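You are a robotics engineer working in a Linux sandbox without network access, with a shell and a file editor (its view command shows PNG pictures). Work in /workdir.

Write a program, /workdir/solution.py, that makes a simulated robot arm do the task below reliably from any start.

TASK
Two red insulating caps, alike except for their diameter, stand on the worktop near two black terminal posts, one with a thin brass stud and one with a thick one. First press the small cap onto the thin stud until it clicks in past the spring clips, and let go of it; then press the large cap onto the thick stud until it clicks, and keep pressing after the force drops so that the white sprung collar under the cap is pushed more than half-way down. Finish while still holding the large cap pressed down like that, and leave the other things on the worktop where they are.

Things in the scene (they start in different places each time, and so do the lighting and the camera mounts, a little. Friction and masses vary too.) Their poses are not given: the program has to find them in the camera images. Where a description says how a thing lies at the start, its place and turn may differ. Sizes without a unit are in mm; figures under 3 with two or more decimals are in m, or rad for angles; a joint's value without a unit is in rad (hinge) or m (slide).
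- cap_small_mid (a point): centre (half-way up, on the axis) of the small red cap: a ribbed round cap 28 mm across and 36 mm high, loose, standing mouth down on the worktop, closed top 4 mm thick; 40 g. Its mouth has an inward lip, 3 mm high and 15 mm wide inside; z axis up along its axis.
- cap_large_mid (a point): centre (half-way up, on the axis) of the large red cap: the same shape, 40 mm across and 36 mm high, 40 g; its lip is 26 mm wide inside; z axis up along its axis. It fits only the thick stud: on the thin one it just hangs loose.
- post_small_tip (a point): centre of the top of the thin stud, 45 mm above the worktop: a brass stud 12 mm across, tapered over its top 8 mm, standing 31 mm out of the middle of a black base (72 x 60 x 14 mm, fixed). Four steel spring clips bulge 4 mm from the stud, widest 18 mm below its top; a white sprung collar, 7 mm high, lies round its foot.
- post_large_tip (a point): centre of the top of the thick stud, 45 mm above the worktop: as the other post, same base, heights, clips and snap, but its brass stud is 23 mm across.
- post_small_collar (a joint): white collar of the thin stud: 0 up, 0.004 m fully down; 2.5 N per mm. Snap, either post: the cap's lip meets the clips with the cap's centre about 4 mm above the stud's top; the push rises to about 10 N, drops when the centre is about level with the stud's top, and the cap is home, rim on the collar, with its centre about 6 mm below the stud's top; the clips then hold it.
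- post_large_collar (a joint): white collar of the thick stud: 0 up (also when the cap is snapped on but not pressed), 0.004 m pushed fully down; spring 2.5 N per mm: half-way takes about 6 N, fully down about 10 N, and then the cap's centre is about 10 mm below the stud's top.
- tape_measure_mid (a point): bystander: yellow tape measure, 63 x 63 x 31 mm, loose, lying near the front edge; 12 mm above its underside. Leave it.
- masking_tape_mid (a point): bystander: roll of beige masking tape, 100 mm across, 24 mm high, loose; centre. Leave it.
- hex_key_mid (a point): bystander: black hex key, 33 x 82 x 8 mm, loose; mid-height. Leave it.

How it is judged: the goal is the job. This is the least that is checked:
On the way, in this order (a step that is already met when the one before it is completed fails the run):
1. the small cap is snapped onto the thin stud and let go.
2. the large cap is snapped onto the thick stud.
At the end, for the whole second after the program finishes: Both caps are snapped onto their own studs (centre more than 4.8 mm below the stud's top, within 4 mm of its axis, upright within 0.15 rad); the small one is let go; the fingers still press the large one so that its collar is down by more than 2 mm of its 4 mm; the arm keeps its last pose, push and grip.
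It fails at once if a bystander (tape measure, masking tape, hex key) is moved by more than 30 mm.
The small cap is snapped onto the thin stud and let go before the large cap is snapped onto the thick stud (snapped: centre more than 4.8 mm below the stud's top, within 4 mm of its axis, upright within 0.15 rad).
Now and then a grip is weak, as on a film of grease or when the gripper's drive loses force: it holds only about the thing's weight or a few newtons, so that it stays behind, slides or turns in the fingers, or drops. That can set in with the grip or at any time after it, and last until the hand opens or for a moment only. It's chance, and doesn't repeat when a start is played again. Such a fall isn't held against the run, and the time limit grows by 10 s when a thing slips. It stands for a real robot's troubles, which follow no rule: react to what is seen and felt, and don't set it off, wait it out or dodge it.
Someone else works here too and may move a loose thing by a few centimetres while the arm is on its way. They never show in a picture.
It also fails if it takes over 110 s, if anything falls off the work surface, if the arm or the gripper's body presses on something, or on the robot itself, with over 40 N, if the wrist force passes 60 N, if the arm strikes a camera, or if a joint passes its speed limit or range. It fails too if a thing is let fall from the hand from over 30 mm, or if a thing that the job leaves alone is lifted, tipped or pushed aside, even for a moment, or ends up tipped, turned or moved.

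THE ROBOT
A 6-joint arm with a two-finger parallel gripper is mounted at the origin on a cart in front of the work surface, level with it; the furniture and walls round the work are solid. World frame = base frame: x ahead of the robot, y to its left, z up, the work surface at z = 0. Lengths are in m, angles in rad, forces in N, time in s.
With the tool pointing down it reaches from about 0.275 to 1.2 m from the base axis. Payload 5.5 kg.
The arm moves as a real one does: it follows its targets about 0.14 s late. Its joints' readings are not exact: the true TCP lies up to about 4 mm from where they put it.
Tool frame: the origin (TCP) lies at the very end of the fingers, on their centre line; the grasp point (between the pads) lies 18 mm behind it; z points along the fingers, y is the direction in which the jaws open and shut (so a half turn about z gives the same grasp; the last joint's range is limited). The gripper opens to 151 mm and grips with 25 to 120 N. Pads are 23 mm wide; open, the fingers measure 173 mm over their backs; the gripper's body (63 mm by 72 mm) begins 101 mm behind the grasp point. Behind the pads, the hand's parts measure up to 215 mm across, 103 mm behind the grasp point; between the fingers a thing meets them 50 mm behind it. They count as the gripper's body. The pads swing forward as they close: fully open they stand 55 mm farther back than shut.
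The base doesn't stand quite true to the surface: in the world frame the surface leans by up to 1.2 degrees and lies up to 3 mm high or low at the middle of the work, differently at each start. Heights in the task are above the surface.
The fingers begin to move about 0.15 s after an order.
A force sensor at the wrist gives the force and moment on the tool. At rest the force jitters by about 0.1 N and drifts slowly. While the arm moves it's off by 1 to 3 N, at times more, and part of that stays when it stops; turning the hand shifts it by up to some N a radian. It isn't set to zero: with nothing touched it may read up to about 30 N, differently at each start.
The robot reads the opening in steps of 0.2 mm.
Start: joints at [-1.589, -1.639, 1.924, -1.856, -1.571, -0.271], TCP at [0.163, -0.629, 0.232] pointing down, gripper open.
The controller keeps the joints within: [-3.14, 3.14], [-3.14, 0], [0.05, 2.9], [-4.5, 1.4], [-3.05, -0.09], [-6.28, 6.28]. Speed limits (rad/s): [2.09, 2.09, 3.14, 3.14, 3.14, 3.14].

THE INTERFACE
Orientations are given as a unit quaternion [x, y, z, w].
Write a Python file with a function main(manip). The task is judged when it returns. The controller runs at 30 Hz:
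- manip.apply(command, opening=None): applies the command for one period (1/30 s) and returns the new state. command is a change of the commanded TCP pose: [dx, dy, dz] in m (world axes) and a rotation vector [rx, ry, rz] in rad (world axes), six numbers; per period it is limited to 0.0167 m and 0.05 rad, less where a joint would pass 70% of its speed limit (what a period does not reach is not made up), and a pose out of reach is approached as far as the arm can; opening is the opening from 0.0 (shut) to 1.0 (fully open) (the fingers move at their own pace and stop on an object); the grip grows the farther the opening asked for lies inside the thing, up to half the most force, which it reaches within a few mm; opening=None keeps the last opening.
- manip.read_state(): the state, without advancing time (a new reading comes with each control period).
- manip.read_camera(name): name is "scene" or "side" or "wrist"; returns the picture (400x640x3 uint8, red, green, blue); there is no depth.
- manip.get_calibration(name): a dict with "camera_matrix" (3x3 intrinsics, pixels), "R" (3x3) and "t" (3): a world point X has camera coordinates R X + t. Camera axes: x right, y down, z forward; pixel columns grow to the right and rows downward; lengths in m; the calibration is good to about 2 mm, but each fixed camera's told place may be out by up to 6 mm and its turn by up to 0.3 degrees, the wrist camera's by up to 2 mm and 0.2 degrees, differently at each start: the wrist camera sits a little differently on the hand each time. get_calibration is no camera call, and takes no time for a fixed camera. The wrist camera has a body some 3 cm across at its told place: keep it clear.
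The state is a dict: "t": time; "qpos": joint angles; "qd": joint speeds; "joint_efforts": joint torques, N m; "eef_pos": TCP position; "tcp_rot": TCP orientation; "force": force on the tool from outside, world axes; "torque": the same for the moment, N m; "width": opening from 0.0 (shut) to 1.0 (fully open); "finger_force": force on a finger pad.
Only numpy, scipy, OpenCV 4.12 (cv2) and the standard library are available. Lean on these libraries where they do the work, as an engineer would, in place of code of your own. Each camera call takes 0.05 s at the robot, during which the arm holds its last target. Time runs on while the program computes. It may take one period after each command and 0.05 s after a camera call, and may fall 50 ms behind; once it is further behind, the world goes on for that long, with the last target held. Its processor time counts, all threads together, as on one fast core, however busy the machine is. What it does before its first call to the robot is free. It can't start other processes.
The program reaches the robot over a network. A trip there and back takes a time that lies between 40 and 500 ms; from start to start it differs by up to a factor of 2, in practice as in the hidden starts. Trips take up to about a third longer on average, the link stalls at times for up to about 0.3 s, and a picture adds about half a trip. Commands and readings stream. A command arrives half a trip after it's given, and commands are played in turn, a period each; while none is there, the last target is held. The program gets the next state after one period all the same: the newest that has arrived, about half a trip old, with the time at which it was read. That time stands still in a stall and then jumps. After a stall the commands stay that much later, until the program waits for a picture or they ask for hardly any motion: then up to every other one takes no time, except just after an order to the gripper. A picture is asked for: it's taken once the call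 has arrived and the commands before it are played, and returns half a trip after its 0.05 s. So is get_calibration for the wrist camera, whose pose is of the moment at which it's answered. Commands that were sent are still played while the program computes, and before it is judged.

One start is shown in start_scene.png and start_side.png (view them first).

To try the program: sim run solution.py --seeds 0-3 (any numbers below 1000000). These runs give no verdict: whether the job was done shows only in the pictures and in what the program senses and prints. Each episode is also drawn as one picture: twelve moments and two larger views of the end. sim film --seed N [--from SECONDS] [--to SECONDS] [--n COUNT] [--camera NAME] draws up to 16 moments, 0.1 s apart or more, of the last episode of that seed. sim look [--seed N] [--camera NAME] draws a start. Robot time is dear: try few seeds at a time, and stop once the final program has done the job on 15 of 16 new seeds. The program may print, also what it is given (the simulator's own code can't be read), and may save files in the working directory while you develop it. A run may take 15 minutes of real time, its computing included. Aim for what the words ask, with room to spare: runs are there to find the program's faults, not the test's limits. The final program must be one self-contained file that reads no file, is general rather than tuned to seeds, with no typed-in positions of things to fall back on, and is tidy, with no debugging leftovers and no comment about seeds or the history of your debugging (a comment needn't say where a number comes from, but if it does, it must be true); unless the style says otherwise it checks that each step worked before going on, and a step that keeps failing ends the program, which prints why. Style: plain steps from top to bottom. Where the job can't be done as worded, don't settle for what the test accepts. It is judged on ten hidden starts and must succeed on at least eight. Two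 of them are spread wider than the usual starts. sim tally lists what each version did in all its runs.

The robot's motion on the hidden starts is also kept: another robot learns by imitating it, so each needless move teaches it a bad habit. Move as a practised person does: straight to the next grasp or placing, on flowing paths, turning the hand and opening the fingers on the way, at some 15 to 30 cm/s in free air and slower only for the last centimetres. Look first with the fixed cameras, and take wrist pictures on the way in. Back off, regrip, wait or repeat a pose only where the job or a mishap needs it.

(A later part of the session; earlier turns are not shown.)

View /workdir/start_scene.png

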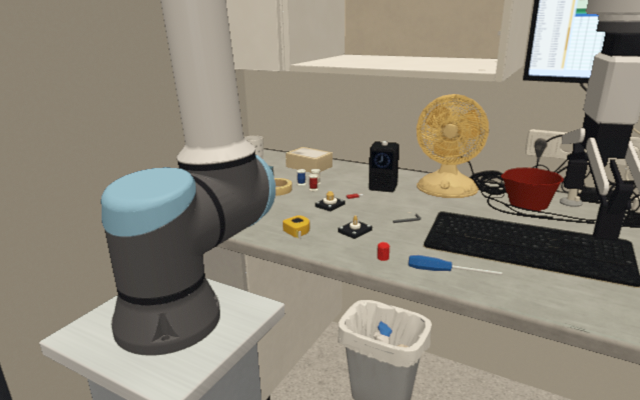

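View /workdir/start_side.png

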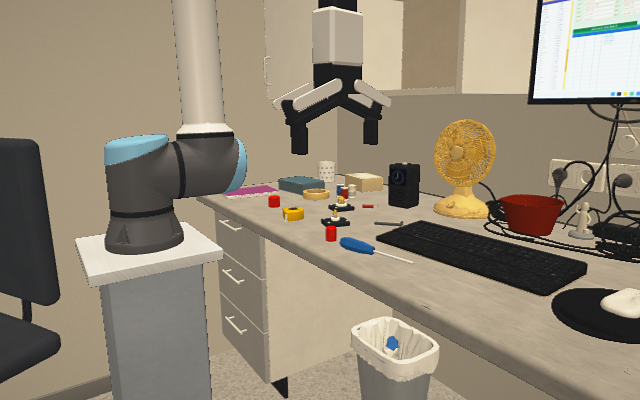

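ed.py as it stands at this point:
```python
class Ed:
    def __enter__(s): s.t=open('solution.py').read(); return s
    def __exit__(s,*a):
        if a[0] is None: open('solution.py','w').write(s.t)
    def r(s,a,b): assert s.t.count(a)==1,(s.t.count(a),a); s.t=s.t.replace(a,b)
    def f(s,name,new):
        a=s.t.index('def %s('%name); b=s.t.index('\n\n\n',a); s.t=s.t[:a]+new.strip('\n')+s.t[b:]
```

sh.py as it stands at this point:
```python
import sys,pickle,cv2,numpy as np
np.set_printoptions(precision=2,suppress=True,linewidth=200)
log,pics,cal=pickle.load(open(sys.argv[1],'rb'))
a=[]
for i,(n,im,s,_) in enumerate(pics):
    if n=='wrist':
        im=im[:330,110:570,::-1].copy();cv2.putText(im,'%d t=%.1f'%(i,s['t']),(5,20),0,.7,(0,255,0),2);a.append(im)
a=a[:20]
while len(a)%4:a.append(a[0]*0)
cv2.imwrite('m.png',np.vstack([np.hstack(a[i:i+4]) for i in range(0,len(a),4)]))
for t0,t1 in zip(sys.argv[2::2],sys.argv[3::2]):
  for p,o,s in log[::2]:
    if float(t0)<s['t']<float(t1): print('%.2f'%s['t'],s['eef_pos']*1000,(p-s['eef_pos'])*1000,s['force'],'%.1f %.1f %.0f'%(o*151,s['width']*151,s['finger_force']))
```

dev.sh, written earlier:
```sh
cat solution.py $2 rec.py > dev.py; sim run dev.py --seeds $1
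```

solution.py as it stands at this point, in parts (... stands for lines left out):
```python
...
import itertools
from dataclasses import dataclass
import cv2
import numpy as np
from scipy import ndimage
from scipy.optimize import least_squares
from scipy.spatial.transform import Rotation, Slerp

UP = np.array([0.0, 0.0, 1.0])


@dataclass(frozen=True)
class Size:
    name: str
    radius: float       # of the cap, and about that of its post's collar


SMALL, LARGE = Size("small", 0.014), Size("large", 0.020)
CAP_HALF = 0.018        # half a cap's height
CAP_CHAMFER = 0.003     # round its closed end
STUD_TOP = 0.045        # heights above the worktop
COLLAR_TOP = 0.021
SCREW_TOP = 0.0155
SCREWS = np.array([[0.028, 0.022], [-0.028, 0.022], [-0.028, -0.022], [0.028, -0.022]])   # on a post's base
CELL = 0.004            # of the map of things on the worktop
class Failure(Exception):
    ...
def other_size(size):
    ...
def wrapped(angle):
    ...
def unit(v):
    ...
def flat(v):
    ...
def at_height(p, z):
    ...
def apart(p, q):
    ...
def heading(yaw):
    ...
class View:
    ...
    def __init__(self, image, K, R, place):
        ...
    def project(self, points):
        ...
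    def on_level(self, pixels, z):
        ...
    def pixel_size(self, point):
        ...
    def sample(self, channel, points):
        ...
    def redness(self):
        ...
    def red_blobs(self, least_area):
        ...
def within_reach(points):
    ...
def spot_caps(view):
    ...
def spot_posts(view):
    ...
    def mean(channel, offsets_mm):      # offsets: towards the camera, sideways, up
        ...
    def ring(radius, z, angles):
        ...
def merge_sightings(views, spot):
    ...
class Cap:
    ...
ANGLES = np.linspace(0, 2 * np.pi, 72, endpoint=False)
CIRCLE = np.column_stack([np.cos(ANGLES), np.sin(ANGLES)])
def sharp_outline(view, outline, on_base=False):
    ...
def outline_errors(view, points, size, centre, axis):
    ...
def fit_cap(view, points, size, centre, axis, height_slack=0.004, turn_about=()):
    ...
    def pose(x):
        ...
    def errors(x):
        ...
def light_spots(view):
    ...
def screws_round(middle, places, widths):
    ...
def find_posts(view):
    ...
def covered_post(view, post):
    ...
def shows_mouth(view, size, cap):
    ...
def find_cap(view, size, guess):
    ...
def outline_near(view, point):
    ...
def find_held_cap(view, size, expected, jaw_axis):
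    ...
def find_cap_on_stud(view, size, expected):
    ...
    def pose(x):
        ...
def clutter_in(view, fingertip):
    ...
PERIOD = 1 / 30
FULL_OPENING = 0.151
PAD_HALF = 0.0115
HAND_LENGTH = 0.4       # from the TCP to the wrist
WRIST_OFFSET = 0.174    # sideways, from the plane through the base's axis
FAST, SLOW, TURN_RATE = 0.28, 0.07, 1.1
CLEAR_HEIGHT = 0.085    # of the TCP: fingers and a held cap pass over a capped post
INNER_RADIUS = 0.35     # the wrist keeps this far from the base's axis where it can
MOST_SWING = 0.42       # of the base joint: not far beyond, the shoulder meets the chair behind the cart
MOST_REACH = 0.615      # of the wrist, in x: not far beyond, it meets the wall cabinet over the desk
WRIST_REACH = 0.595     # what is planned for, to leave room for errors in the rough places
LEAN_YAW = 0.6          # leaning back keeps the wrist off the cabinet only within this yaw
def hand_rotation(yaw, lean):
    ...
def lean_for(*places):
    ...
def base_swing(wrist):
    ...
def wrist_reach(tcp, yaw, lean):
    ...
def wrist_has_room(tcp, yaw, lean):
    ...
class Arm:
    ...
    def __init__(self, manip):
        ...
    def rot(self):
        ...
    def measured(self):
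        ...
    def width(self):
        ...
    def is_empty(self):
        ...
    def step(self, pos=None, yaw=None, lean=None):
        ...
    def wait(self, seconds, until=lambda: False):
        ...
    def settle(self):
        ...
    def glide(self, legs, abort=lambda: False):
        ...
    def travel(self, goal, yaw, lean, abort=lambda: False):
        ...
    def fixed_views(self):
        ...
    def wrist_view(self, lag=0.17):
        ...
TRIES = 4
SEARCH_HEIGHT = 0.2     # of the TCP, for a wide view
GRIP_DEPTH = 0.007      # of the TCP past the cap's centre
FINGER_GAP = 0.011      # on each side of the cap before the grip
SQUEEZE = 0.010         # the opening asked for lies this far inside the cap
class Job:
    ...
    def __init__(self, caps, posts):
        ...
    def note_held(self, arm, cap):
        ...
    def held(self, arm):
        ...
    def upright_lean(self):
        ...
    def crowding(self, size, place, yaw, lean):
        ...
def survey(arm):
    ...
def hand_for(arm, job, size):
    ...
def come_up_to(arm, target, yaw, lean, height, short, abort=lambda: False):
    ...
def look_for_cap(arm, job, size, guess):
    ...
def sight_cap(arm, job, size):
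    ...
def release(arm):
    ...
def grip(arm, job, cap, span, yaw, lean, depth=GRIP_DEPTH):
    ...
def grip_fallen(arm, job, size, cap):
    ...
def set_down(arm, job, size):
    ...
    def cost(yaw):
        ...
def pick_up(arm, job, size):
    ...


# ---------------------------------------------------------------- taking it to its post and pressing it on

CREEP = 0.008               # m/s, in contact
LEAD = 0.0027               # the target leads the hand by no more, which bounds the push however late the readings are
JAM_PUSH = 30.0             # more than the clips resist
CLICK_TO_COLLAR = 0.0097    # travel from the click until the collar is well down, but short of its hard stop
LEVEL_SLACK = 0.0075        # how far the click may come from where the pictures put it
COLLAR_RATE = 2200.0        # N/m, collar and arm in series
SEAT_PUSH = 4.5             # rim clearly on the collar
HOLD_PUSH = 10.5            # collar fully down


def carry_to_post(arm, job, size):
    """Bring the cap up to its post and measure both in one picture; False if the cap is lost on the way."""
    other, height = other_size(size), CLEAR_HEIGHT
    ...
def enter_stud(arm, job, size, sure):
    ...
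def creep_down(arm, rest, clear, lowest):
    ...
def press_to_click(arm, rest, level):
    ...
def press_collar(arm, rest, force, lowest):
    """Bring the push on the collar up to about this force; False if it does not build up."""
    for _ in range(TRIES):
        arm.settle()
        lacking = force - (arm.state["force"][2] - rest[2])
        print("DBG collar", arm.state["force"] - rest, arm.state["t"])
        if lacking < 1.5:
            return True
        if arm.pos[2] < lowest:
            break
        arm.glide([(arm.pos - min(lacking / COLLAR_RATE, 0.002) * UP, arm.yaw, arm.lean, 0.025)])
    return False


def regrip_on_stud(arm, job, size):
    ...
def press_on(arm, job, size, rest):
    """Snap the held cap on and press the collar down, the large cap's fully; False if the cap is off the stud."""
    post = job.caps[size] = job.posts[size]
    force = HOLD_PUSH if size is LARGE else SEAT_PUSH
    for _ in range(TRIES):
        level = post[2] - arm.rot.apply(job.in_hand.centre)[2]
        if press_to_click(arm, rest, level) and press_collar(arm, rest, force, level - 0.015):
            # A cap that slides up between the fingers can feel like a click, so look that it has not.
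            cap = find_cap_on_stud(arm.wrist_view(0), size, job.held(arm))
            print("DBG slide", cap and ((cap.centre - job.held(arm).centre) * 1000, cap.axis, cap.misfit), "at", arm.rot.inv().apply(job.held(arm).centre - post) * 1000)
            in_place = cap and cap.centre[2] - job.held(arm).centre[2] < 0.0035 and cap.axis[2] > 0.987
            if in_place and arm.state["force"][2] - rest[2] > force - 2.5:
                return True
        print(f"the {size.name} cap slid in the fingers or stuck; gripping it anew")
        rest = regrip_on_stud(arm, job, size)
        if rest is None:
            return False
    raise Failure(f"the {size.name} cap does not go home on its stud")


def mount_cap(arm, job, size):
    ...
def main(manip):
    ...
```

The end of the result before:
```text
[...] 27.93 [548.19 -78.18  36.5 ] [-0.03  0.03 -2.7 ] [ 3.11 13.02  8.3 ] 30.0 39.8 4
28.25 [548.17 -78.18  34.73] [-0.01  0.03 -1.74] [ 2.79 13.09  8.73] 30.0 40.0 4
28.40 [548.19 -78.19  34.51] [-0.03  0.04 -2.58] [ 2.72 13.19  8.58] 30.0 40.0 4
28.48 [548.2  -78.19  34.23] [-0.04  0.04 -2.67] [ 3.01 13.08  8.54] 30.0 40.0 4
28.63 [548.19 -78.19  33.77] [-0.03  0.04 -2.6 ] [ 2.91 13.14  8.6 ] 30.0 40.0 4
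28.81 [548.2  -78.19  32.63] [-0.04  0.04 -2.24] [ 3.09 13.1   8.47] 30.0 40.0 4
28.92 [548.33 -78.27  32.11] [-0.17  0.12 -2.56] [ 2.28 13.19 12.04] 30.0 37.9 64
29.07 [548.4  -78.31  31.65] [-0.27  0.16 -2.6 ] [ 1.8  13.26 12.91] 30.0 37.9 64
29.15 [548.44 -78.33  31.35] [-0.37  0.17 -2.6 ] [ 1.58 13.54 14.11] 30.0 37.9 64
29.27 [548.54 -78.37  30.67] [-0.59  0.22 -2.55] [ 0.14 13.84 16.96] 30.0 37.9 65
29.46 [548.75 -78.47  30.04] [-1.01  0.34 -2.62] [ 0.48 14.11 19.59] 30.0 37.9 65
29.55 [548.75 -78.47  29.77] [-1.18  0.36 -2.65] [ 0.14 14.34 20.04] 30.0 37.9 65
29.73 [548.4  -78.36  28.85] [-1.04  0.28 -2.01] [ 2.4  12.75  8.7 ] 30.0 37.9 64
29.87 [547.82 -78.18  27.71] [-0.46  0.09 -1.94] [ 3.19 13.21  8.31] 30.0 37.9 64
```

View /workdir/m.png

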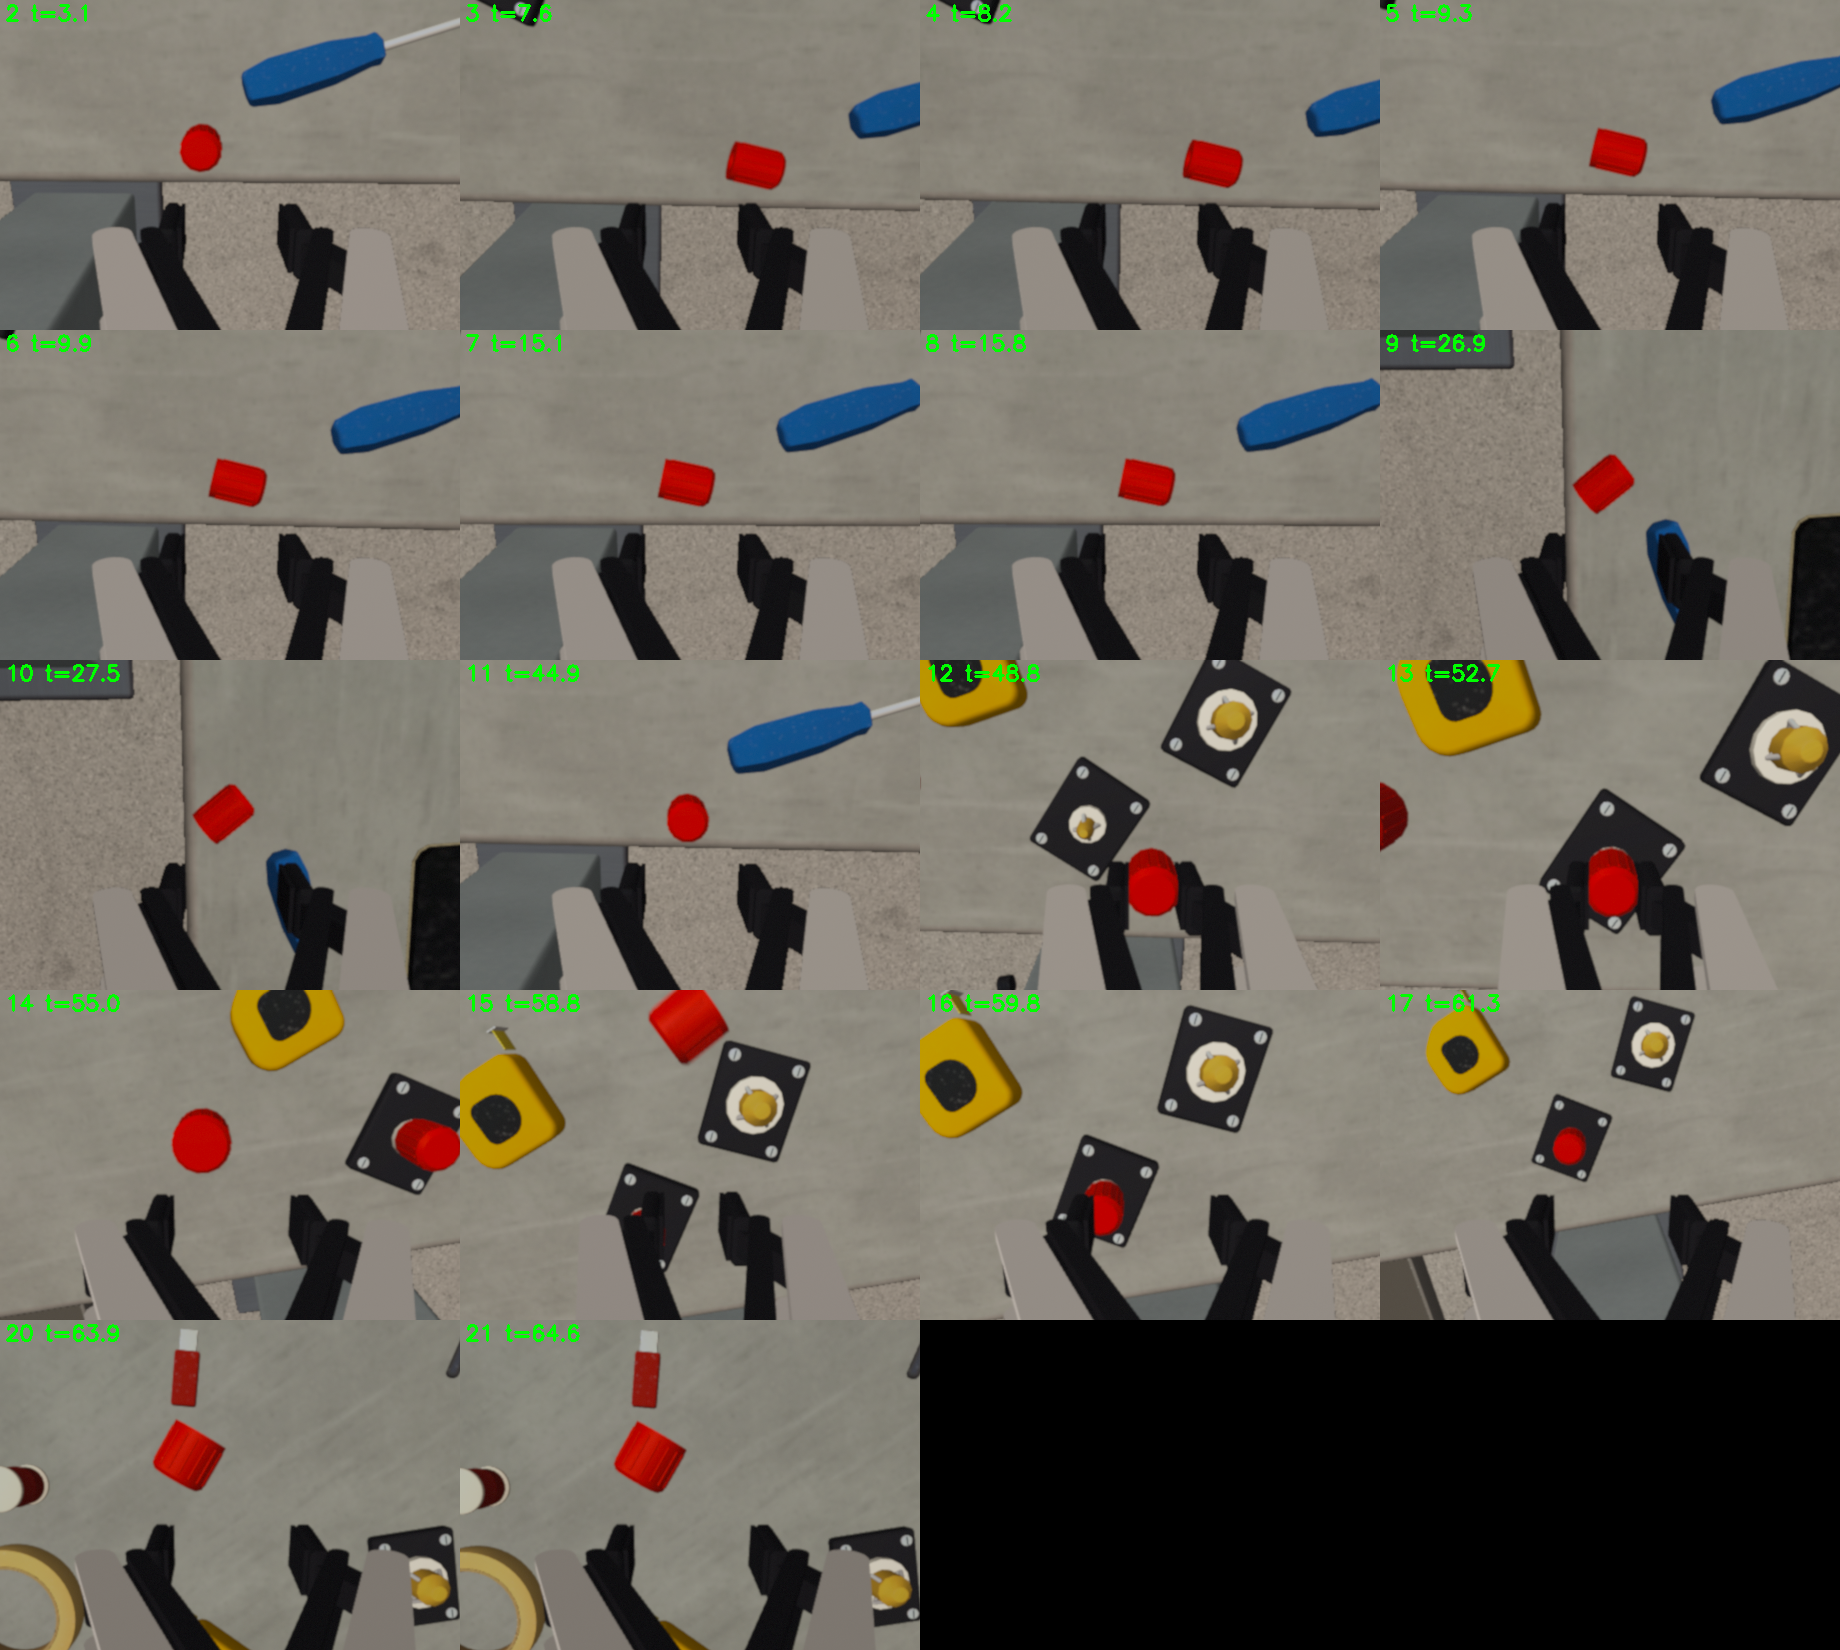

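```bash
cd /workdir; python3 - <<'E'
from ed import Ed
with Ed() as e:
    a=e.t.index("    if (arm.travel(at_height(goal, CLEAR_HEIGHT)");b=e.t.index("    job.caps[size] = at_height(arm.measured()[0], CAP_HALF)\n    release(arm)")
    e.t=e.t[:a]+'''    if arm.travel(at_height(goal, CLEAR_HEIGHT), yaw, lean, arm.is_empty):
        arm.glide([(goal + 0.02 * UP, yaw, lean, 0.18), (goal + 0.002 * UP, yaw, lean, SLOW)], arm.is_empty)
        arm.wait(0.15)
'''+e.t[b:]
    a=e.t.index("def creep_down(");b=e.t.index("def press_collar(")
    e.t=e.t[:a]+'''def press_to_click(arm, rest, level):
    """Press the cap past the clips, which give with the TCP at about this level; False if it fails."""
    start = arm.pos
    peak, peak_height = 0.0, level
    for _ in range(round(8 / PERIOD)):
        push, height = arm.state["force"] - rest, arm.state["eef_pos"][2]
        if height < level - 0.014 or (arm.state["finger_force"] < WEAK_GRIP and height < level + 0.006):
            return False
        if push[2] > JAM_PUSH:      # stuck, or, if deep enough, already past the clips and on the collar's stop
            arm.step(at_height(arm.pos, height + 0.001))
            print("DBG jam", (height - level) * 1000)
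            return height < level - CLICK_TO_COLLAR + LEVEL_SLACK
        if push[2] > peak:
            peak, peak_height = push[2], height
        if peak > 6 and push[2] < 0.4 * peak:
            print("DBG click", round(peak, 1), round((peak_height - level) * 1000, 1), arm.state["t"])
            if abs(peak_height - level) < LEVEL_SLACK:
                return arm.glide([(at_height(arm.pos, peak_height - CLICK_TO_COLLAR), arm.yaw, arm.lean, 0.025)])
            peak = 0.0              # not the clips: it slid off the stud's tip, or in the fingers
        # Creep on, giving way sideways so that the stud centres the cap.
        sideways = np.sign(push[:2]) * np.clip(np.abs(push[:2]) - 0.5, 0, 4)
        xy = np.clip(arm.pos[:2] + GIVE * PERIOD * sideways, start[:2] - 0.005, start[:2] + 0.005)
        floor = min(height - LEAD, level + 0.001) if push[2] < 5 else height - LEAD
        arm.step(at_height(xy, np.clip(floor, arm.pos[2] - CREEP * PERIOD, arm.pos[2])))
    return False


'''+e.t[b:]
    e.r("LEAD = 0.0027 ","GIVE = 0.0007               # m/s sideways for each N\nLEAD = 0.0027 ")
    e.r("SQUEEZE = 0.010 ","WEAK_GRIP = 20.0        # on a pad; a sound grip gives about 60\nSQUEEZE = 0.010 ")
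    e.r('arm.state["finger_force"] < 20 or','arm.state["finger_force"] < WEAK_GRIP or')
    e.r('arm.state["finger_force"] > 30 or','arm.state["finger_force"] > 2 * WEAK_GRIP or')
    e.r("    legs = [(level + 0.034","    level -= 0.001 * unit(flat(level))      # the push will bend the arm outwards\n    legs = [(level + 0.034")
E
cat > ov3.py <<'E'

# harness: small cap is first turned upside down; large cap is gripped askew without the program knowing
_mount=mount_cap;_grip=grip;_once=[]
def mount_cap(arm,job,size):
    if size is SMALL:
        for k in range(2):
            c=sight_cap(arm,job,size);c.axis=-c.axis
            if grip_fallen(arm,job,size,c): set_down(arm,job,size)
        print('--- inverted',arm.state['t'])
    else: _once.append(1)
    _mount(arm,job,size)
def grip(arm,job,cap,span,yaw,lean,depth=GRIP_DEPTH):
    if not _once: return _grip(arm,job,cap,span,yaw,lean,depth)
    _once.pop();ok=_grip(arm,job,cap,span,yaw,lean+.2,depth);job.in_hand.axis=np.array([np.sin(lean),0,-np.cos(lean)]);return ok
_fc=find_cap
def find_cap(v,s,g):
    c=_fc(v,s,g);print('  find',c);return c
E
sh dev.sh 18 ov3.py | tee o.txt; python3 sh.py $(grep -o 'd/r_.*pkl' o.txt)
```

View /workdir/m.png

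```text
seed 18: ran (84.83 s, 0.88 s of it while the program computed)
  peaks (forces smoothed over 0.04 s; joint_speed as a share of its limit): {'wrist_N': 18.16, 'joint_speed': 0.37}; upsets: ['cap_small was moved 35 mm at 3.4 s']
  printed:
    d/r_846629.pkl
    DBG survey dict_values([array([ 0.5089, -0.1217,  0.018 ]), array([0.4761, 0.3181, 0.018 ])]) dict_values([array([ 0.5006, -0.0098,  0.045 ]), array([0.6068, 0.1221, 0.045 ])])
      find Cap(centre=array([ 0.5415, -0.1047,  0.0215]), axis=array([0., 0., 1.]), misfit=np.float64(0.1980832258080141))
      find Cap(centre=array([ 0.5387, -0.1104,  0.016 ]), axis=array([0.1407, 0.9901, 0.    ]), misfit=np.float64(0.16044155627429676))
    --- inverted 27.875
      find Cap(centre=array([ 0.5419, -0.1052,  0.0206]), axis=array([ 0.,  0., -1.]), misfit=np.float64(0.2719911748836474))
      find Cap(centre=array([ 0.542 , -0.1052,  0.0207]), axis=array([ 0.,  0., -1.]), misfit=np.float64(0.2658106670650347))
    standing the small cap up
      find Cap(centre=array([ 0.537 , -0.1093,  0.0161]), axis=array([-0.1441, -0.9896,  0.    ]), misfit=np.float64(0.15758070229638813))
      find Cap(centre=array([ 0.5372, -0.1093,  0.016 ]), axis=array([-0.1509, -0.9885,  0.    ]), misfit=np.float64(0.16348793625984312))
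    standing the small cap up
      find Cap(centre=array([ 0.5414, -0.105 ,  0.0207]), axis=array([0., 0., 1.]), misfit=np.float64(0.2797328392890097))
    DBG picked 63.125 0.28 [ 0.5414 -0.105   0.0207] 0.7786327490535276
    DBG carried Cap(centre=array([ 0.0007,  0.0004, -0.007 ]), axis=array([-0.,  0., -1.]), misfit=np.float64(0.25718696300081123)) [ 0.5002 -0.0149  0.0472] 0.7786327490535276
    DBG click 18.3 1.5 67.65
    DBG collar [-2.2629  0.9821  7.2046] 68.7667
    DBG slide (array([-0.0477, -0.2035, -0.9383]), array([-0.0027, -0.0113,  0.9999]), np.float64(1.0385467752719906)) at [ 0.3915 -0.4404  8.1604]
      find Cap(centre=array([0.4616, 0.2701, 0.0212]), axis=array([0., 0., 1.]), misfit=np.float64(0.21228007884466904))
    DBG picked 73.9167 0.21 [0.4616 0.2701 0.0212] 0.21744001380703915
    DBG carried Cap(centre=array([-0.0008,  0.0003, -0.0068]), axis=array([ 0.2215,  0.    , -0.9751]), misfit=np.float64(0.26037960925278014)) [0.6088 0.1196 0.05  ] 0.21744001380703915
    DBG click 18.7 0.3 80.9667
    DBG collar [-2.8301  0.2191  8.0774] 81.9917
    DBG collar [-3.8751  0.3441 10.2039] 82.7
    DBG slide (array([-0.1358, -0.2774, -2.5326]), array([-0.0075, -0.0154,  0.9999]), np.float64(0.5833716412516046)) at [-4.553  -0.7034  9.7165]
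    both caps are on; holding the large one down
    END 83.325 maxq1 0.24191707731198955
seed 18 drawn, picture: /workdir/pics/film_21_18.png
1 run
```

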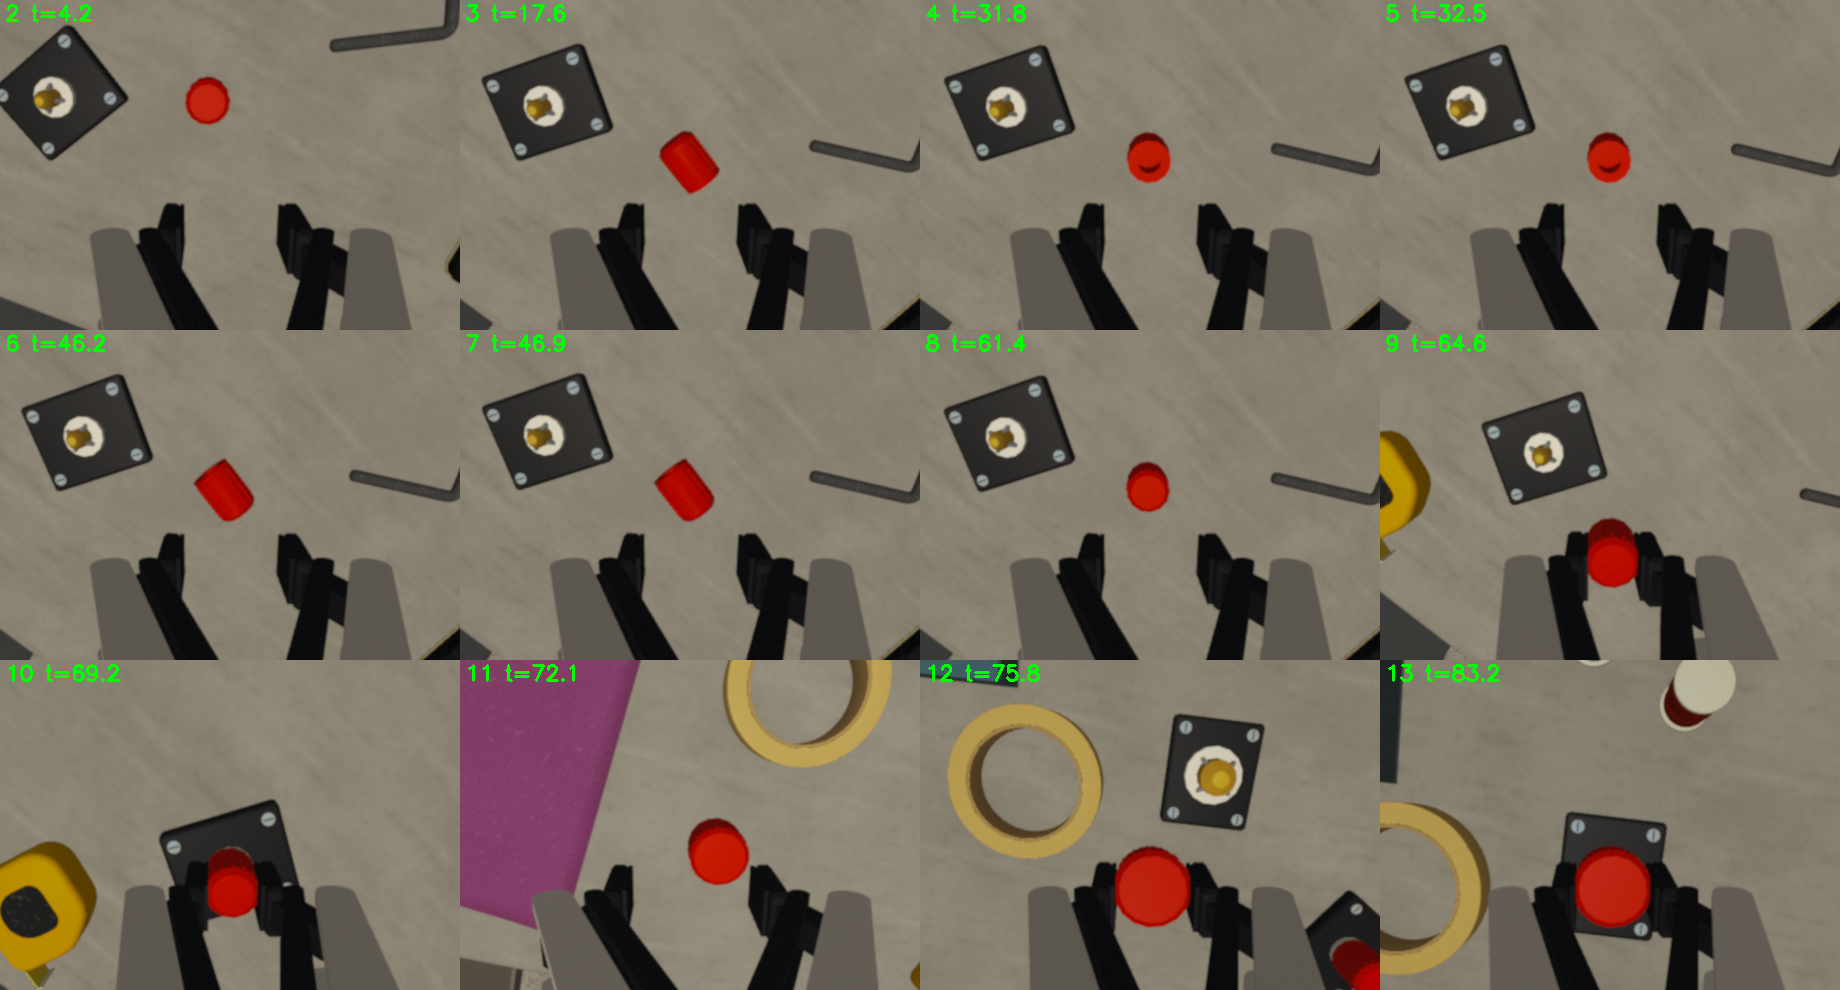

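```bash
cd /workdir; python3 - <<'E'
from ed import Ed
with Ed() as e:
    e.r("CLICK_TO_COLLAR = 0.0097    # travel from the click until the collar is well down, but short of its hard stop\n","CLICK_TO_COLLAR = 0.0063    # travel from the click until the collar begins to push back\nCLICK_TO_STOP = 0.010       # and until the collar is fully down\n")
    e.r("level - CLICK_TO_COLLAR + LEVEL_SLACK","level - CLICK_TO_STOP + LEVEL_SLACK")
    e.r('''def press_to_click(arm, rest, level):
    """Press the cap past the clips, which give with the TCP at about this level; False if it fails."""''','''def press_past_clips(arm, rest, level, force):
    """Press until the click, due with the TCP at about this level, and on until the collar gives about this force."""''')
    e.r("                return arm.glide([(at_height(arm.pos, peak_height - CLICK_TO_COLLAR), arm.yaw, arm.lean, 0.025)])","                home = at_height(arm.pos, peak_height - CLICK_TO_COLLAR - force / COLLAR_RATE)\n                return arm.glide([(home, arm.yaw, arm.lean, 0.025)])")
    e.r("press_to_click(arm, rest, level) and","press_past_clips(arm, rest, level, force) and")
    e.r("SEAT_PUSH = 4.5 ","SEAT_PUSH = 7.0 ")
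    e.r("if lacking < 1.5:","if lacking < 1.7:")
    e.r("centre[2] < 0.0035","centre[2] < 0.004")
    # a drop of force on the collar (weak grip) must not be taken for a click
    e.r("if abs(peak_height - level) < LEVEL_SLACK:","if -0.005 < peak_height - level < LEVEL_SLACK:")
    e.r("# how far the click may come from where the pictures put it","# how much higher the click may come than the pictures say")
    e.r("    radius: float       # of the cap, and about that of its post's collar","    radius: float       # of the cap, and about that of its post's collar")
E
cp solution.py dbg_solution.py; sed -i '/print("DBG/d' solution.py; python3 - <<'E'
from ed import Ed
with Ed() as e:
    e.r("""            if in_place and arm.state["force"][2] - rest[2] > force - 2.5:
""","""            push = arm.state["force"][2] - rest[2]
            if in_place and push > force - 2.5:
                print(f"the {size.name} cap is snapped on and pressed with {push:.1f} N")
""")
E
sed -n 1,345p solution.py; awk 'length>121' solution.py; wc -l solution.py
```

```bash
cd /workdir; sim run solution.py --seeds 100-103
```

```text
"""Snap the small red cap onto the thin stud, then the large one onto the thick stud and hold it down.

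The fixed cameras give rough places.  One wrist picture on the way to each cap and one on the way to
each post give exact ones; the second shows the held cap too, so camera and joint errors cancel.
The press is steered by the wrist force.  Lengths are in m, forces in N, angles in rad.
"""
import itertools
from dataclasses import dataclass

import cv2
import numpy as np
from scipy import ndimage
from scipy.optimize import least_squares
from scipy.spatial.transform import Rotation, Slerp

UP = np.array([0.0, 0.0, 1.0])


@dataclass(frozen=True)
class Size:
    name: str
    radius: float       # of the cap, and about that of its post's collar


SMALL, LARGE = Size("small", 0.014), Size("large", 0.020)
CAP_HALF = 0.018        # half a cap's height
CAP_CHAMFER = 0.003     # round its closed end
STUD_TOP = 0.045        # heights above the worktop
COLLAR_TOP = 0.021
SCREW_TOP = 0.0155
SCREWS = np.array([[0.028, 0.022], [-0.028, 0.022], [-0.028, -0.022], [0.028, -0.022]])   # on a post's base
CELL = 0.004            # of the map of things on the worktop


class Failure(Exception):
    """A step cannot be done; the program ends."""


def other_size(size):
    return LARGE if size is SMALL else SMALL


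def wrapped(angle):
    return (angle + np.pi) % (2 * np.pi) - np.pi


def unit(v):
    return v / max(np.linalg.norm(v), 1e-9)


def flat(v):
    return np.array([v[0], v[1], 0.0])


def at_height(p, z):
    return np.array([p[0], p[1], z])


def apart(p, q):
    """Horizontal distance."""
    return np.hypot(p[0] - q[0], p[1] - q[1])


def heading(yaw):
    return np.array([np.cos(yaw), np.sin(yaw), 0.0])


# ---------------------------------------------------------------- pictures

class View:
    """A picture with its camera's intrinsics K, rotation R (world to camera) and place."""

    def __init__(self, image, K, R, place):
        black = np.percentile(image[::4, ::4].max(axis=2), 0.5)
        self.rgb = np.maximum(image.astype(np.float32) - np.float32(black), 0)
        self.K, self.R, self.place = K, R, place

    def project(self, points):
        p = (points - self.place) @ (self.K @ self.R).T
        return p[..., :2] / p[..., 2:]

    def on_level(self, pixels, z):
        """Where the pixels' rays meet the height z."""
        pixels = np.asarray(pixels, float)
        rays = np.concatenate([pixels, np.ones_like(pixels[..., :1])], -1) @ np.linalg.inv(self.K).T @ self.R
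        return self.place + rays * (z - self.place[2]) / rays[..., 2:]

    def pixel_size(self, point):
        return (point - self.place) @ self.R[2] / self.K[0, 0]

    def sample(self, channel, points):
        """The values of a picture-sized array at world points; 0 outside the picture."""
        uv = self.project(points)
        return ndimage.map_coordinates(channel, [uv[..., 1], uv[..., 0]], order=1)

    def redness(self):
        r, g, b = cv2.split(self.rgb)
        return r - np.maximum(g, b)

    def red_blobs(self, least_area):
        """Outlines of the patches of pure red."""
        mask = self.redness() > np.maximum(0.55 * self.rgb[..., 0], 25)
        outlines, _ = cv2.findContours(mask.astype(np.uint8), cv2.RETR_EXTERNAL, cv2.CHAIN_APPROX_NONE)
        return [o[:, 0] for o in outlines if cv2.contourArea(o) >= least_area]


def within_reach(points):
    return (points[..., 0] > 0.25) & (np.hypot(points[..., 0], points[..., 1]) < 0.95)


def spot_caps(view):
    """Cap-like things in a distant view: (score, centre, width)."""
    found = []
    redness = view.redness()
    for outline in view.red_blobs(10):
        x, y, w, h = cv2.boundingRect(outline)
        far_rim = view.on_level([x + (w - 1) / 2, y - 0.5], 2 * CAP_HALF)
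        centre = at_height(far_rim - 0.014 * unit(flat(far_rim - view.place)), CAP_HALF)
        box = np.s_[y:y + h, max(x - 2, 0):x + w + 2]
        strength = np.percentile(redness[y:y + h, x:x + w], 70)
        columns = redness[box].max(axis=0)
        width = np.clip(columns / np.median(columns[2:-2]), 0, 1).sum() * view.pixel_size(centre)
        height = h * view.pixel_size(centre)
        core = redness[box] >= strength
        purity = np.median(redness[box][core] / np.maximum(view.rgb[box][..., 0][core], 1))
        if within_reach(centre) and 0.018 < width < 0.062 and 0.35 * width < height < 0.065:
            found.append((purity * strength / 255, centre, width))
    return found


def spot_posts(view):
    """Brass over white over black in a distant view: (score, stud top, stoutness)."""
    r, g, b = cv2.split(view.rgb)
    level = np.median(g[::4, ::4])
    brass = np.clip(((g - b) / (g + 10) - 0.2) / 0.3, 0, 1) * (g > 0.5 * r) * (g > 0.4 * level)
    white = np.clip((np.minimum(g, 1.2 * b) / level - 0.8) / 0.7, 0, 1) * (1 - brass)
    dark = np.clip((0.75 - np.maximum(r, b) / level) / 0.3, 0, 1)
    studs = view.on_level(np.argwhere(brass > 0.3)[:, ::-1], 0.036)
    feet = studs[within_reach(studs)] * [1, 1, 0]
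    near = view.place * [1, 1, 0] - feet
    near /= np.linalg.norm(near, axis=1, keepdims=True)
    axes = np.stack([near, np.cross(UP, near), np.broadcast_to(UP, near.shape)], axis=1)

    def mean(channel, offsets_mm):      # offsets: towards the camera, sideways, up
        return view.sample(channel, feet[:, None] + 0.001 * np.array(offsets_mm) @ axes).mean(axis=1)

    def ring(radius, z, angles):
        return [(radius * np.cos(a), radius * np.sin(a), z) for a in np.radians(angles)]

    scores = (mean(brass, [(0, s, z) for s in (-3, 0, 3) for z in (33, 37, 41)])
              * mean(white, ring(12, 20, [-90, -60, -30, 0, 30, 60, 90]))
              * mean(dark, ring(27, 11, [-100, -80, -60, 60, 80, 100]) + ring(31, 7, [-60, -30, 0, 30, 60]))
              * (1 - mean(brass, [(0, s, z) for s in (-30, -22, 22, 30) for z in (18, 24, 30)]))
              * (1 - mean(dark, ring(58, 0, [-90, -60, -30, 0, 30, 60, 90]))))
    stoutness = (mean(brass, [(0, s, z) for s in (-9, -6, 6, 9) for z in (30, 35)])
                 + mean(white, ring(17, 20, [-90, -70, 70, 90]) + ring(20, 20, [-90, -70, 70, 90])))
    found = []
    pixels = view.project(feet)
    while len(found) < 3 and scores.size and scores.max() > 0.06:
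        i = scores.argmax()
        found.append((scores[i], at_height(feet[i], STUD_TOP), stoutness[i]))
        scores = scores * (np.linalg.norm(pixels - pixels[i], axis=1) * view.pixel_size(feet[i]) > 0.018)
    return found


def merge_sightings(views, spot):
    """Pair what the two fixed cameras see: (score, place, size measure), best first."""
    first, second = (spot(view) for view in views)
    pairs = sorted((apart(a[1], b[1]), i, j) for i, a in enumerate(first) for j, b in enumerate(second))
    merged = []
    for distance, i, j in pairs:
        if distance < 0.08 and first[i] and second[j]:
            # A low camera tells a thing's bearing much better than its distance.
            rays = [unit(seen[1] - view.place)[:2] for seen, view in zip((first[i], second[j]), views)]
            a, b = (np.eye(2) - np.outer(ray, ray) for ray in rays)
            xy = np.linalg.solve(a + b, a @ first[i][1][:2] + b @ second[j][1][:2])
            score = 1.1 * max(first[i][0], second[j][0])
            merged.append((score, at_height(xy, first[i][1][2]), (first[i][2] + second[j][2]) / 2))
            first[i] = second[j] = None
    return sorted(merged + [seen for seen in first + second if seen], key=lambda seen: -seen[0])


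@dataclass
class Cap:
    centre: np.ndarray
    axis: np.ndarray    # from the mouth to the closed end
    misfit: float       # of its outline, in pixels


ANGLES = np.linspace(0, 2 * np.pi, 72, endpoint=False)
CIRCLE = np.column_stack([np.cos(ANGLES), np.sin(ANGLES)])


def sharp_outline(view, outline, on_base=False):
    """Sub-pixel points of a red outline.  Dark borders may be fingers, so they count only if there is little else."""
    along = ndimage.gaussian_filter1d(outline.astype(float), 3, axis=0, order=1, mode="wrap")
    normals = along[:, ::-1] * [-1, 1] / np.maximum(np.linalg.norm(along, axis=1, keepdims=True), 1e-6)
    points, normals = outline[::2], normals[::2]
    uv = points[:, None] + np.arange(-2.75, 4, 0.5)[:, None] * normals[:, None]
    red, green = (ndimage.map_coordinates(view.rgb[..., c], [uv[..., 1], uv[..., 0]], order=1) for c in (0, 1))
    on_light = green[:, -1] - green[:, 0] > 35
    used = on_light if on_light.mean() > 0.4 and not on_base else on_light | (red[:, 0] - red[:, -1] > 35)
    red, green = red ** 1.7, green ** 1.7       # edges blur evenly only in roughly linear light
    light = np.where(on_light[:, None] & (not on_base), green, np.maximum(red - green, 0))[used]
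    inside = np.clip((light[:, -1:] - light) / (light[:, -1:] - light[:, :1] + 1e-3), 0, 1)
    return points[used] + (0.5 * inside.sum(axis=1, keepdims=True) - 3) * normals[used]


def outline_errors(view, points, size, centre, axis):
    """How far, in pixels, each point lies outside the silhouette of a cap with this pose."""
    across = unit(np.cross(axis, np.eye(3)[np.abs(axis).argmin()]))
    circle = CIRCLE[::2] @ np.array([across, np.cross(axis, across)])
    radius = 0.987 * size.radius        # the mean over its ribs and flats
    rings = [(radius, -CAP_HALF), (radius, CAP_HALF - CAP_CHAMFER), (radius - CAP_CHAMFER, CAP_HALF)]
    corners = view.project(np.vstack([centre + z * axis + r * circle for r, z in rings]))
    return (points @ CIRCLE.T - (corners @ CIRCLE.T).max(axis=0)).max(axis=1)


def fit_cap(view, points, size, centre, axis, height_slack=0.004, turn_about=()):
    """Fit a cap to an outline, from a guess; it may turn about the given axes only."""
    turns = np.reshape(turn_about, (-1, 3))

    def pose(x):
        return centre + 0.001 * x[:3], Rotation.from_rotvec(0.05 * x[3:] @ turns).apply(axis)

    def errors(x):
        return np.append(outline_errors(view, points, size, *pose(x)), 0.001 * x[2] / height_slack)

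    fit = least_squares(errors, np.zeros(3 + len(turns)), loss="soft_l1", f_scale=0.5, x_scale=5, ftol=1e-3, max_nfev=20)
    return Cap(*pose(fit.x), np.abs(fit.fun[:-1]).mean())


def light_spots(view):
    """Round light spots, as places at the screws' height and widths; several thresholds cope with the bases' sheen."""
    grey = view.rgb[..., 1]
    worktop = np.median(grey[:200:4, ::4])
    for share in (0.5, 0.6, 0.7, 0.8, 0.95, 1.1):
        _, _, stats, pixels = cv2.connectedComponentsWithStats(np.uint8(grey > share * worktop), connectivity=4)
        x, y, w, h, area = stats.T
        whole = (x > 0) & (y > 0) & (x + w < grey.shape[1]) & (area > 0.65 * w * h) & (np.abs(w - h) < 0.25 * w + 1)
        places = view.on_level(pixels[whole], SCREW_TOP)
        yield places, 2 * np.sqrt(area[whole] / np.pi) * view.pixel_size(places)


def screws_round(middle, places, widths):
    off_circle = np.linalg.norm((places - middle)[:, :2], axis=1) - np.hypot(*SCREWS[0])
    return places[(np.abs(off_circle) < 0.006) & (widths > 0.0065) & (widths < 0.0115)]


def find_posts(view):
    """The studs' tops in a wrist picture, by size, from a collar amid the screws of a base."""
    found = {}
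    for places, widths in light_spots(view):
        for collar, width in zip(places, widths):
            screws = screws_round(collar, places, widths) @ [1, 1j, 0] if 0.023 < width < 0.048 else []
            if not 3 <= len(screws) <= 4:
                continue
            fits = []
            for order in itertools.permutations(SCREWS @ [1, 1j], len(screws)):
                model = np.column_stack([np.ones(len(screws)), order])
                solution = np.linalg.lstsq(model, screws, rcond=None)[0]
                fits.append((np.abs(model @ solution - screws).max(), solution))
            misfit, (centre, scale) = min(fits, key=lambda fit: fit[0])
            if misfit < 0.001 and abs(abs(scale) - 1) < 0.07:       # the apparent scale gives the true height
                base = view.place + (np.array([centre.real, centre.imag, SCREW_TOP]) - view.place) / abs(scale)
                size = SMALL if width / abs(scale) < SMALL.radius + LARGE.radius else LARGE
                found.setdefault(size, []).append(base + (STUD_TOP - SCREW_TOP) * UP)
    return {size: np.median(tops, axis=0) for size, tops in found.items()}


def covered_post(view, post):
    """A known post's top, corrected by those of its screws that still show round the cap."""
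    middle = post - (STUD_TOP - SCREW_TOP) * UP
    seen = np.vstack([screws_round(view.on_level(view.project(middle), SCREW_TOP), *spots) for spots in light_spots(view)])
    spokes = (view.on_level(view.project(seen), middle[2]) - middle)[:, :2]
    lengths = np.linalg.norm(spokes, axis=1)
    outward = spokes / lengths[:, None]
    return post + flat(np.linalg.solve(outward.T @ outward + 0.3 * np.eye(2), (lengths - np.hypot(*SCREWS[0])) @ outward))


def shows_mouth(view, size, cap):
    """Whether the end taken for the closed one is shaded unevenly, as the open one is."""
    across = unit(np.cross(cap.axis, [1, 0, 0]))
    circle = CIRCLE[::3] @ np.array([across, np.cross(cap.axis, across)])
    disc = np.vstack([cap.centre + CAP_HALF * cap.axis + share * size.radius * circle for share in (0.15, 0.3, 0.45, 0.6)])
    shade = view.sample(view.rgb[..., 0], disc)
    return np.percentile(shade, 5) < 0.8 * np.percentile(shade, 80)


def find_cap(view, size, guess):
    """The cap of this size in a wrist picture, however it lies, or None."""
    outlines = [sharp_outline(view, outline) for outline in view.red_blobs(250)]
    outlines = [(view.on_level(points.mean(axis=0), guess[2]), points) for points in outlines if len(points) >= 30]
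    for centre, points in sorted(outlines, key=lambda outline: apart(outline[0], guess)):
        cap = fit_cap(view, points, size, centre, UP, 0.01)
        if cap.misfit > 0.45:
            lying = [fit_cap(view, points, size, centre, heading(yaw), 0.01, UP) for yaw in ANGLES[::9]]
            cap = min(lying + [cap], key=lambda fit: fit.misfit)
        if cap.misfit > 0.45:
            cap = fit_cap(view, points, size, at_height(cap.centre, guess[2]), cap.axis, 0.01, np.eye(3))
        if cap.misfit < 0.6 and 0 < cap.centre[2] < 0.075:
            if cap.axis[2] > 0.7 and shows_mouth(view, size, cap):
                cap = fit_cap(view, points, size, cap.centre, -cap.axis, 0.01)
            # Apparent size tells the height only roughly, so lean on the cap's resting on the worktop.
            error = cap.centre[2] - (CAP_HALF if abs(cap.axis[2]) > 0.7 else size.radius)
            if abs(error) < 0.012:
                cap.centre = view.on_level(view.project(cap.centre), cap.centre[2] - 0.4 * error)
            return cap
    return None


def outline_near(view, point):
    near = [o for o in view.red_blobs(600) if np.linalg.norm(o.mean(axis=0) - view.project(point)) < 45]
    return max(near, key=len, default=None)


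def find_held_cap(view, size, expected, jaw_axis):
    """The cap between the fingers, which may have slid or turned there, or None."""
    outline = outline_near(view, expected.centre)
    points = [] if outline is None else sharp_outline(view, outline)
    if len(points) < 15:
        return None
    cap = fit_cap(view, points, size, expected.centre, expected.axis, 0.002)
    turned = fit_cap(view, points, size, expected.centre, expected.axis, 0.002, jaw_axis)
    return turned if turned.misfit < 0.6 * cap.misfit else cap


def find_cap_on_stud(view, size, expected):
    """The cap with its mouth straight above or below that of the expected one, or None."""
    def pose(x):
        axis = unit(expected.axis + 0.03 * flat(x))
        return expected.centre + CAP_HALF * (axis - expected.axis) + 0.001 * x[2] * UP, axis

    outline = outline_near(view, expected.centre)
    points = [] if outline is None else sharp_outline(view, outline, on_base=True)
    if len(points) < 15:
        return None
    fit = least_squares(lambda x: outline_errors(view, points, size, *pose(x)), np.zeros(3), ftol=1e-3, max_nfev=20)
    return Cap(*pose(fit.x), np.abs(fit.fun).mean())


def clutter_in(view, fingertip):
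    """Cells of the worktop on which a wrist picture shows something other than a cap."""
    hand_row = int(view.project(fingertip)[1]) // 4
    rgb = view.rgb[::4, ::4]
    seen = np.vstack([screws_round(view.on_level(view.project(middle), SCREW_TOP), *spots) for spots in light_spots(view)])
    return post + flat(np.linalg.solve(outward.T @ outward + 0.3 * np.eye(2), (lengths - np.hypot(*SCREWS[0])) @ outward))
    disc = np.vstack([cap.centre + CAP_HALF * cap.axis + share * size.radius * circle for share in (0.15, 0.3, 0.45, 0.6)])
866 solution.py
```

```text
seed 100: ran (26.68 s)
  peaks (forces smoothed over 0.04 s; joint_speed as a share of its limit): {'wrist_N': 17.38, 'joint_speed': 0.45}
  printed:
    the small cap is snapped on and pressed with 6.9 N
    the large cap is snapped on and pressed with 10.1 N
    both caps are on; holding the large one down
seed 101: ran (24.49 s)
  peaks (forces smoothed over 0.04 s; joint_speed as a share of its limit): {'wrist_N': 20.04, 'joint_speed': 0.29}
  printed:
    the small cap is snapped on and pressed with 6.2 N
    the large cap is snapped on and pressed with 14.1 N
    both caps are on; holding the large one down
seed 102: ran (22.84 s)
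  peaks (forces smoothed over 0.04 s; joint_speed as a share of its limit): {'wrist_N': 20.9, 'joint_speed': 0.32}; upsets: ['cap_small was moved 26 mm at 2.0 s']
  printed:
    the small cap is snapped on and pressed with 7.1 N
    the large cap is snapped on and pressed with 11.5 N
    both caps are on; holding the large one down
seed 103: ran (31.63 s)
  peaks (forces smoothed over 0.04 s; joint_speed as a share of its limit): {'wrist_N': 17.12, 'joint_speed': 0.46}; upsets: ['cap_small was moved 18 mm at 4.4 s']
  printed:
    the small cap slid in the fingers or stuck; gripping it anew
    the small cap is snapped on and pressed with 6.1 N
    the large cap is snapped on and pressed with 13.5 N
    both caps are on; holding the large one down
seed 100 drawn, picture: /workdir/pics/film_25_100.png
seed 101 drawn, picture: /workdir/pics/film_25_101.png
seed 102 drawn, picture: /workdir/pics/film_25_102.png
seed 103 drawn, picture: /workdir/pics/film_25_103.png
4 run
```

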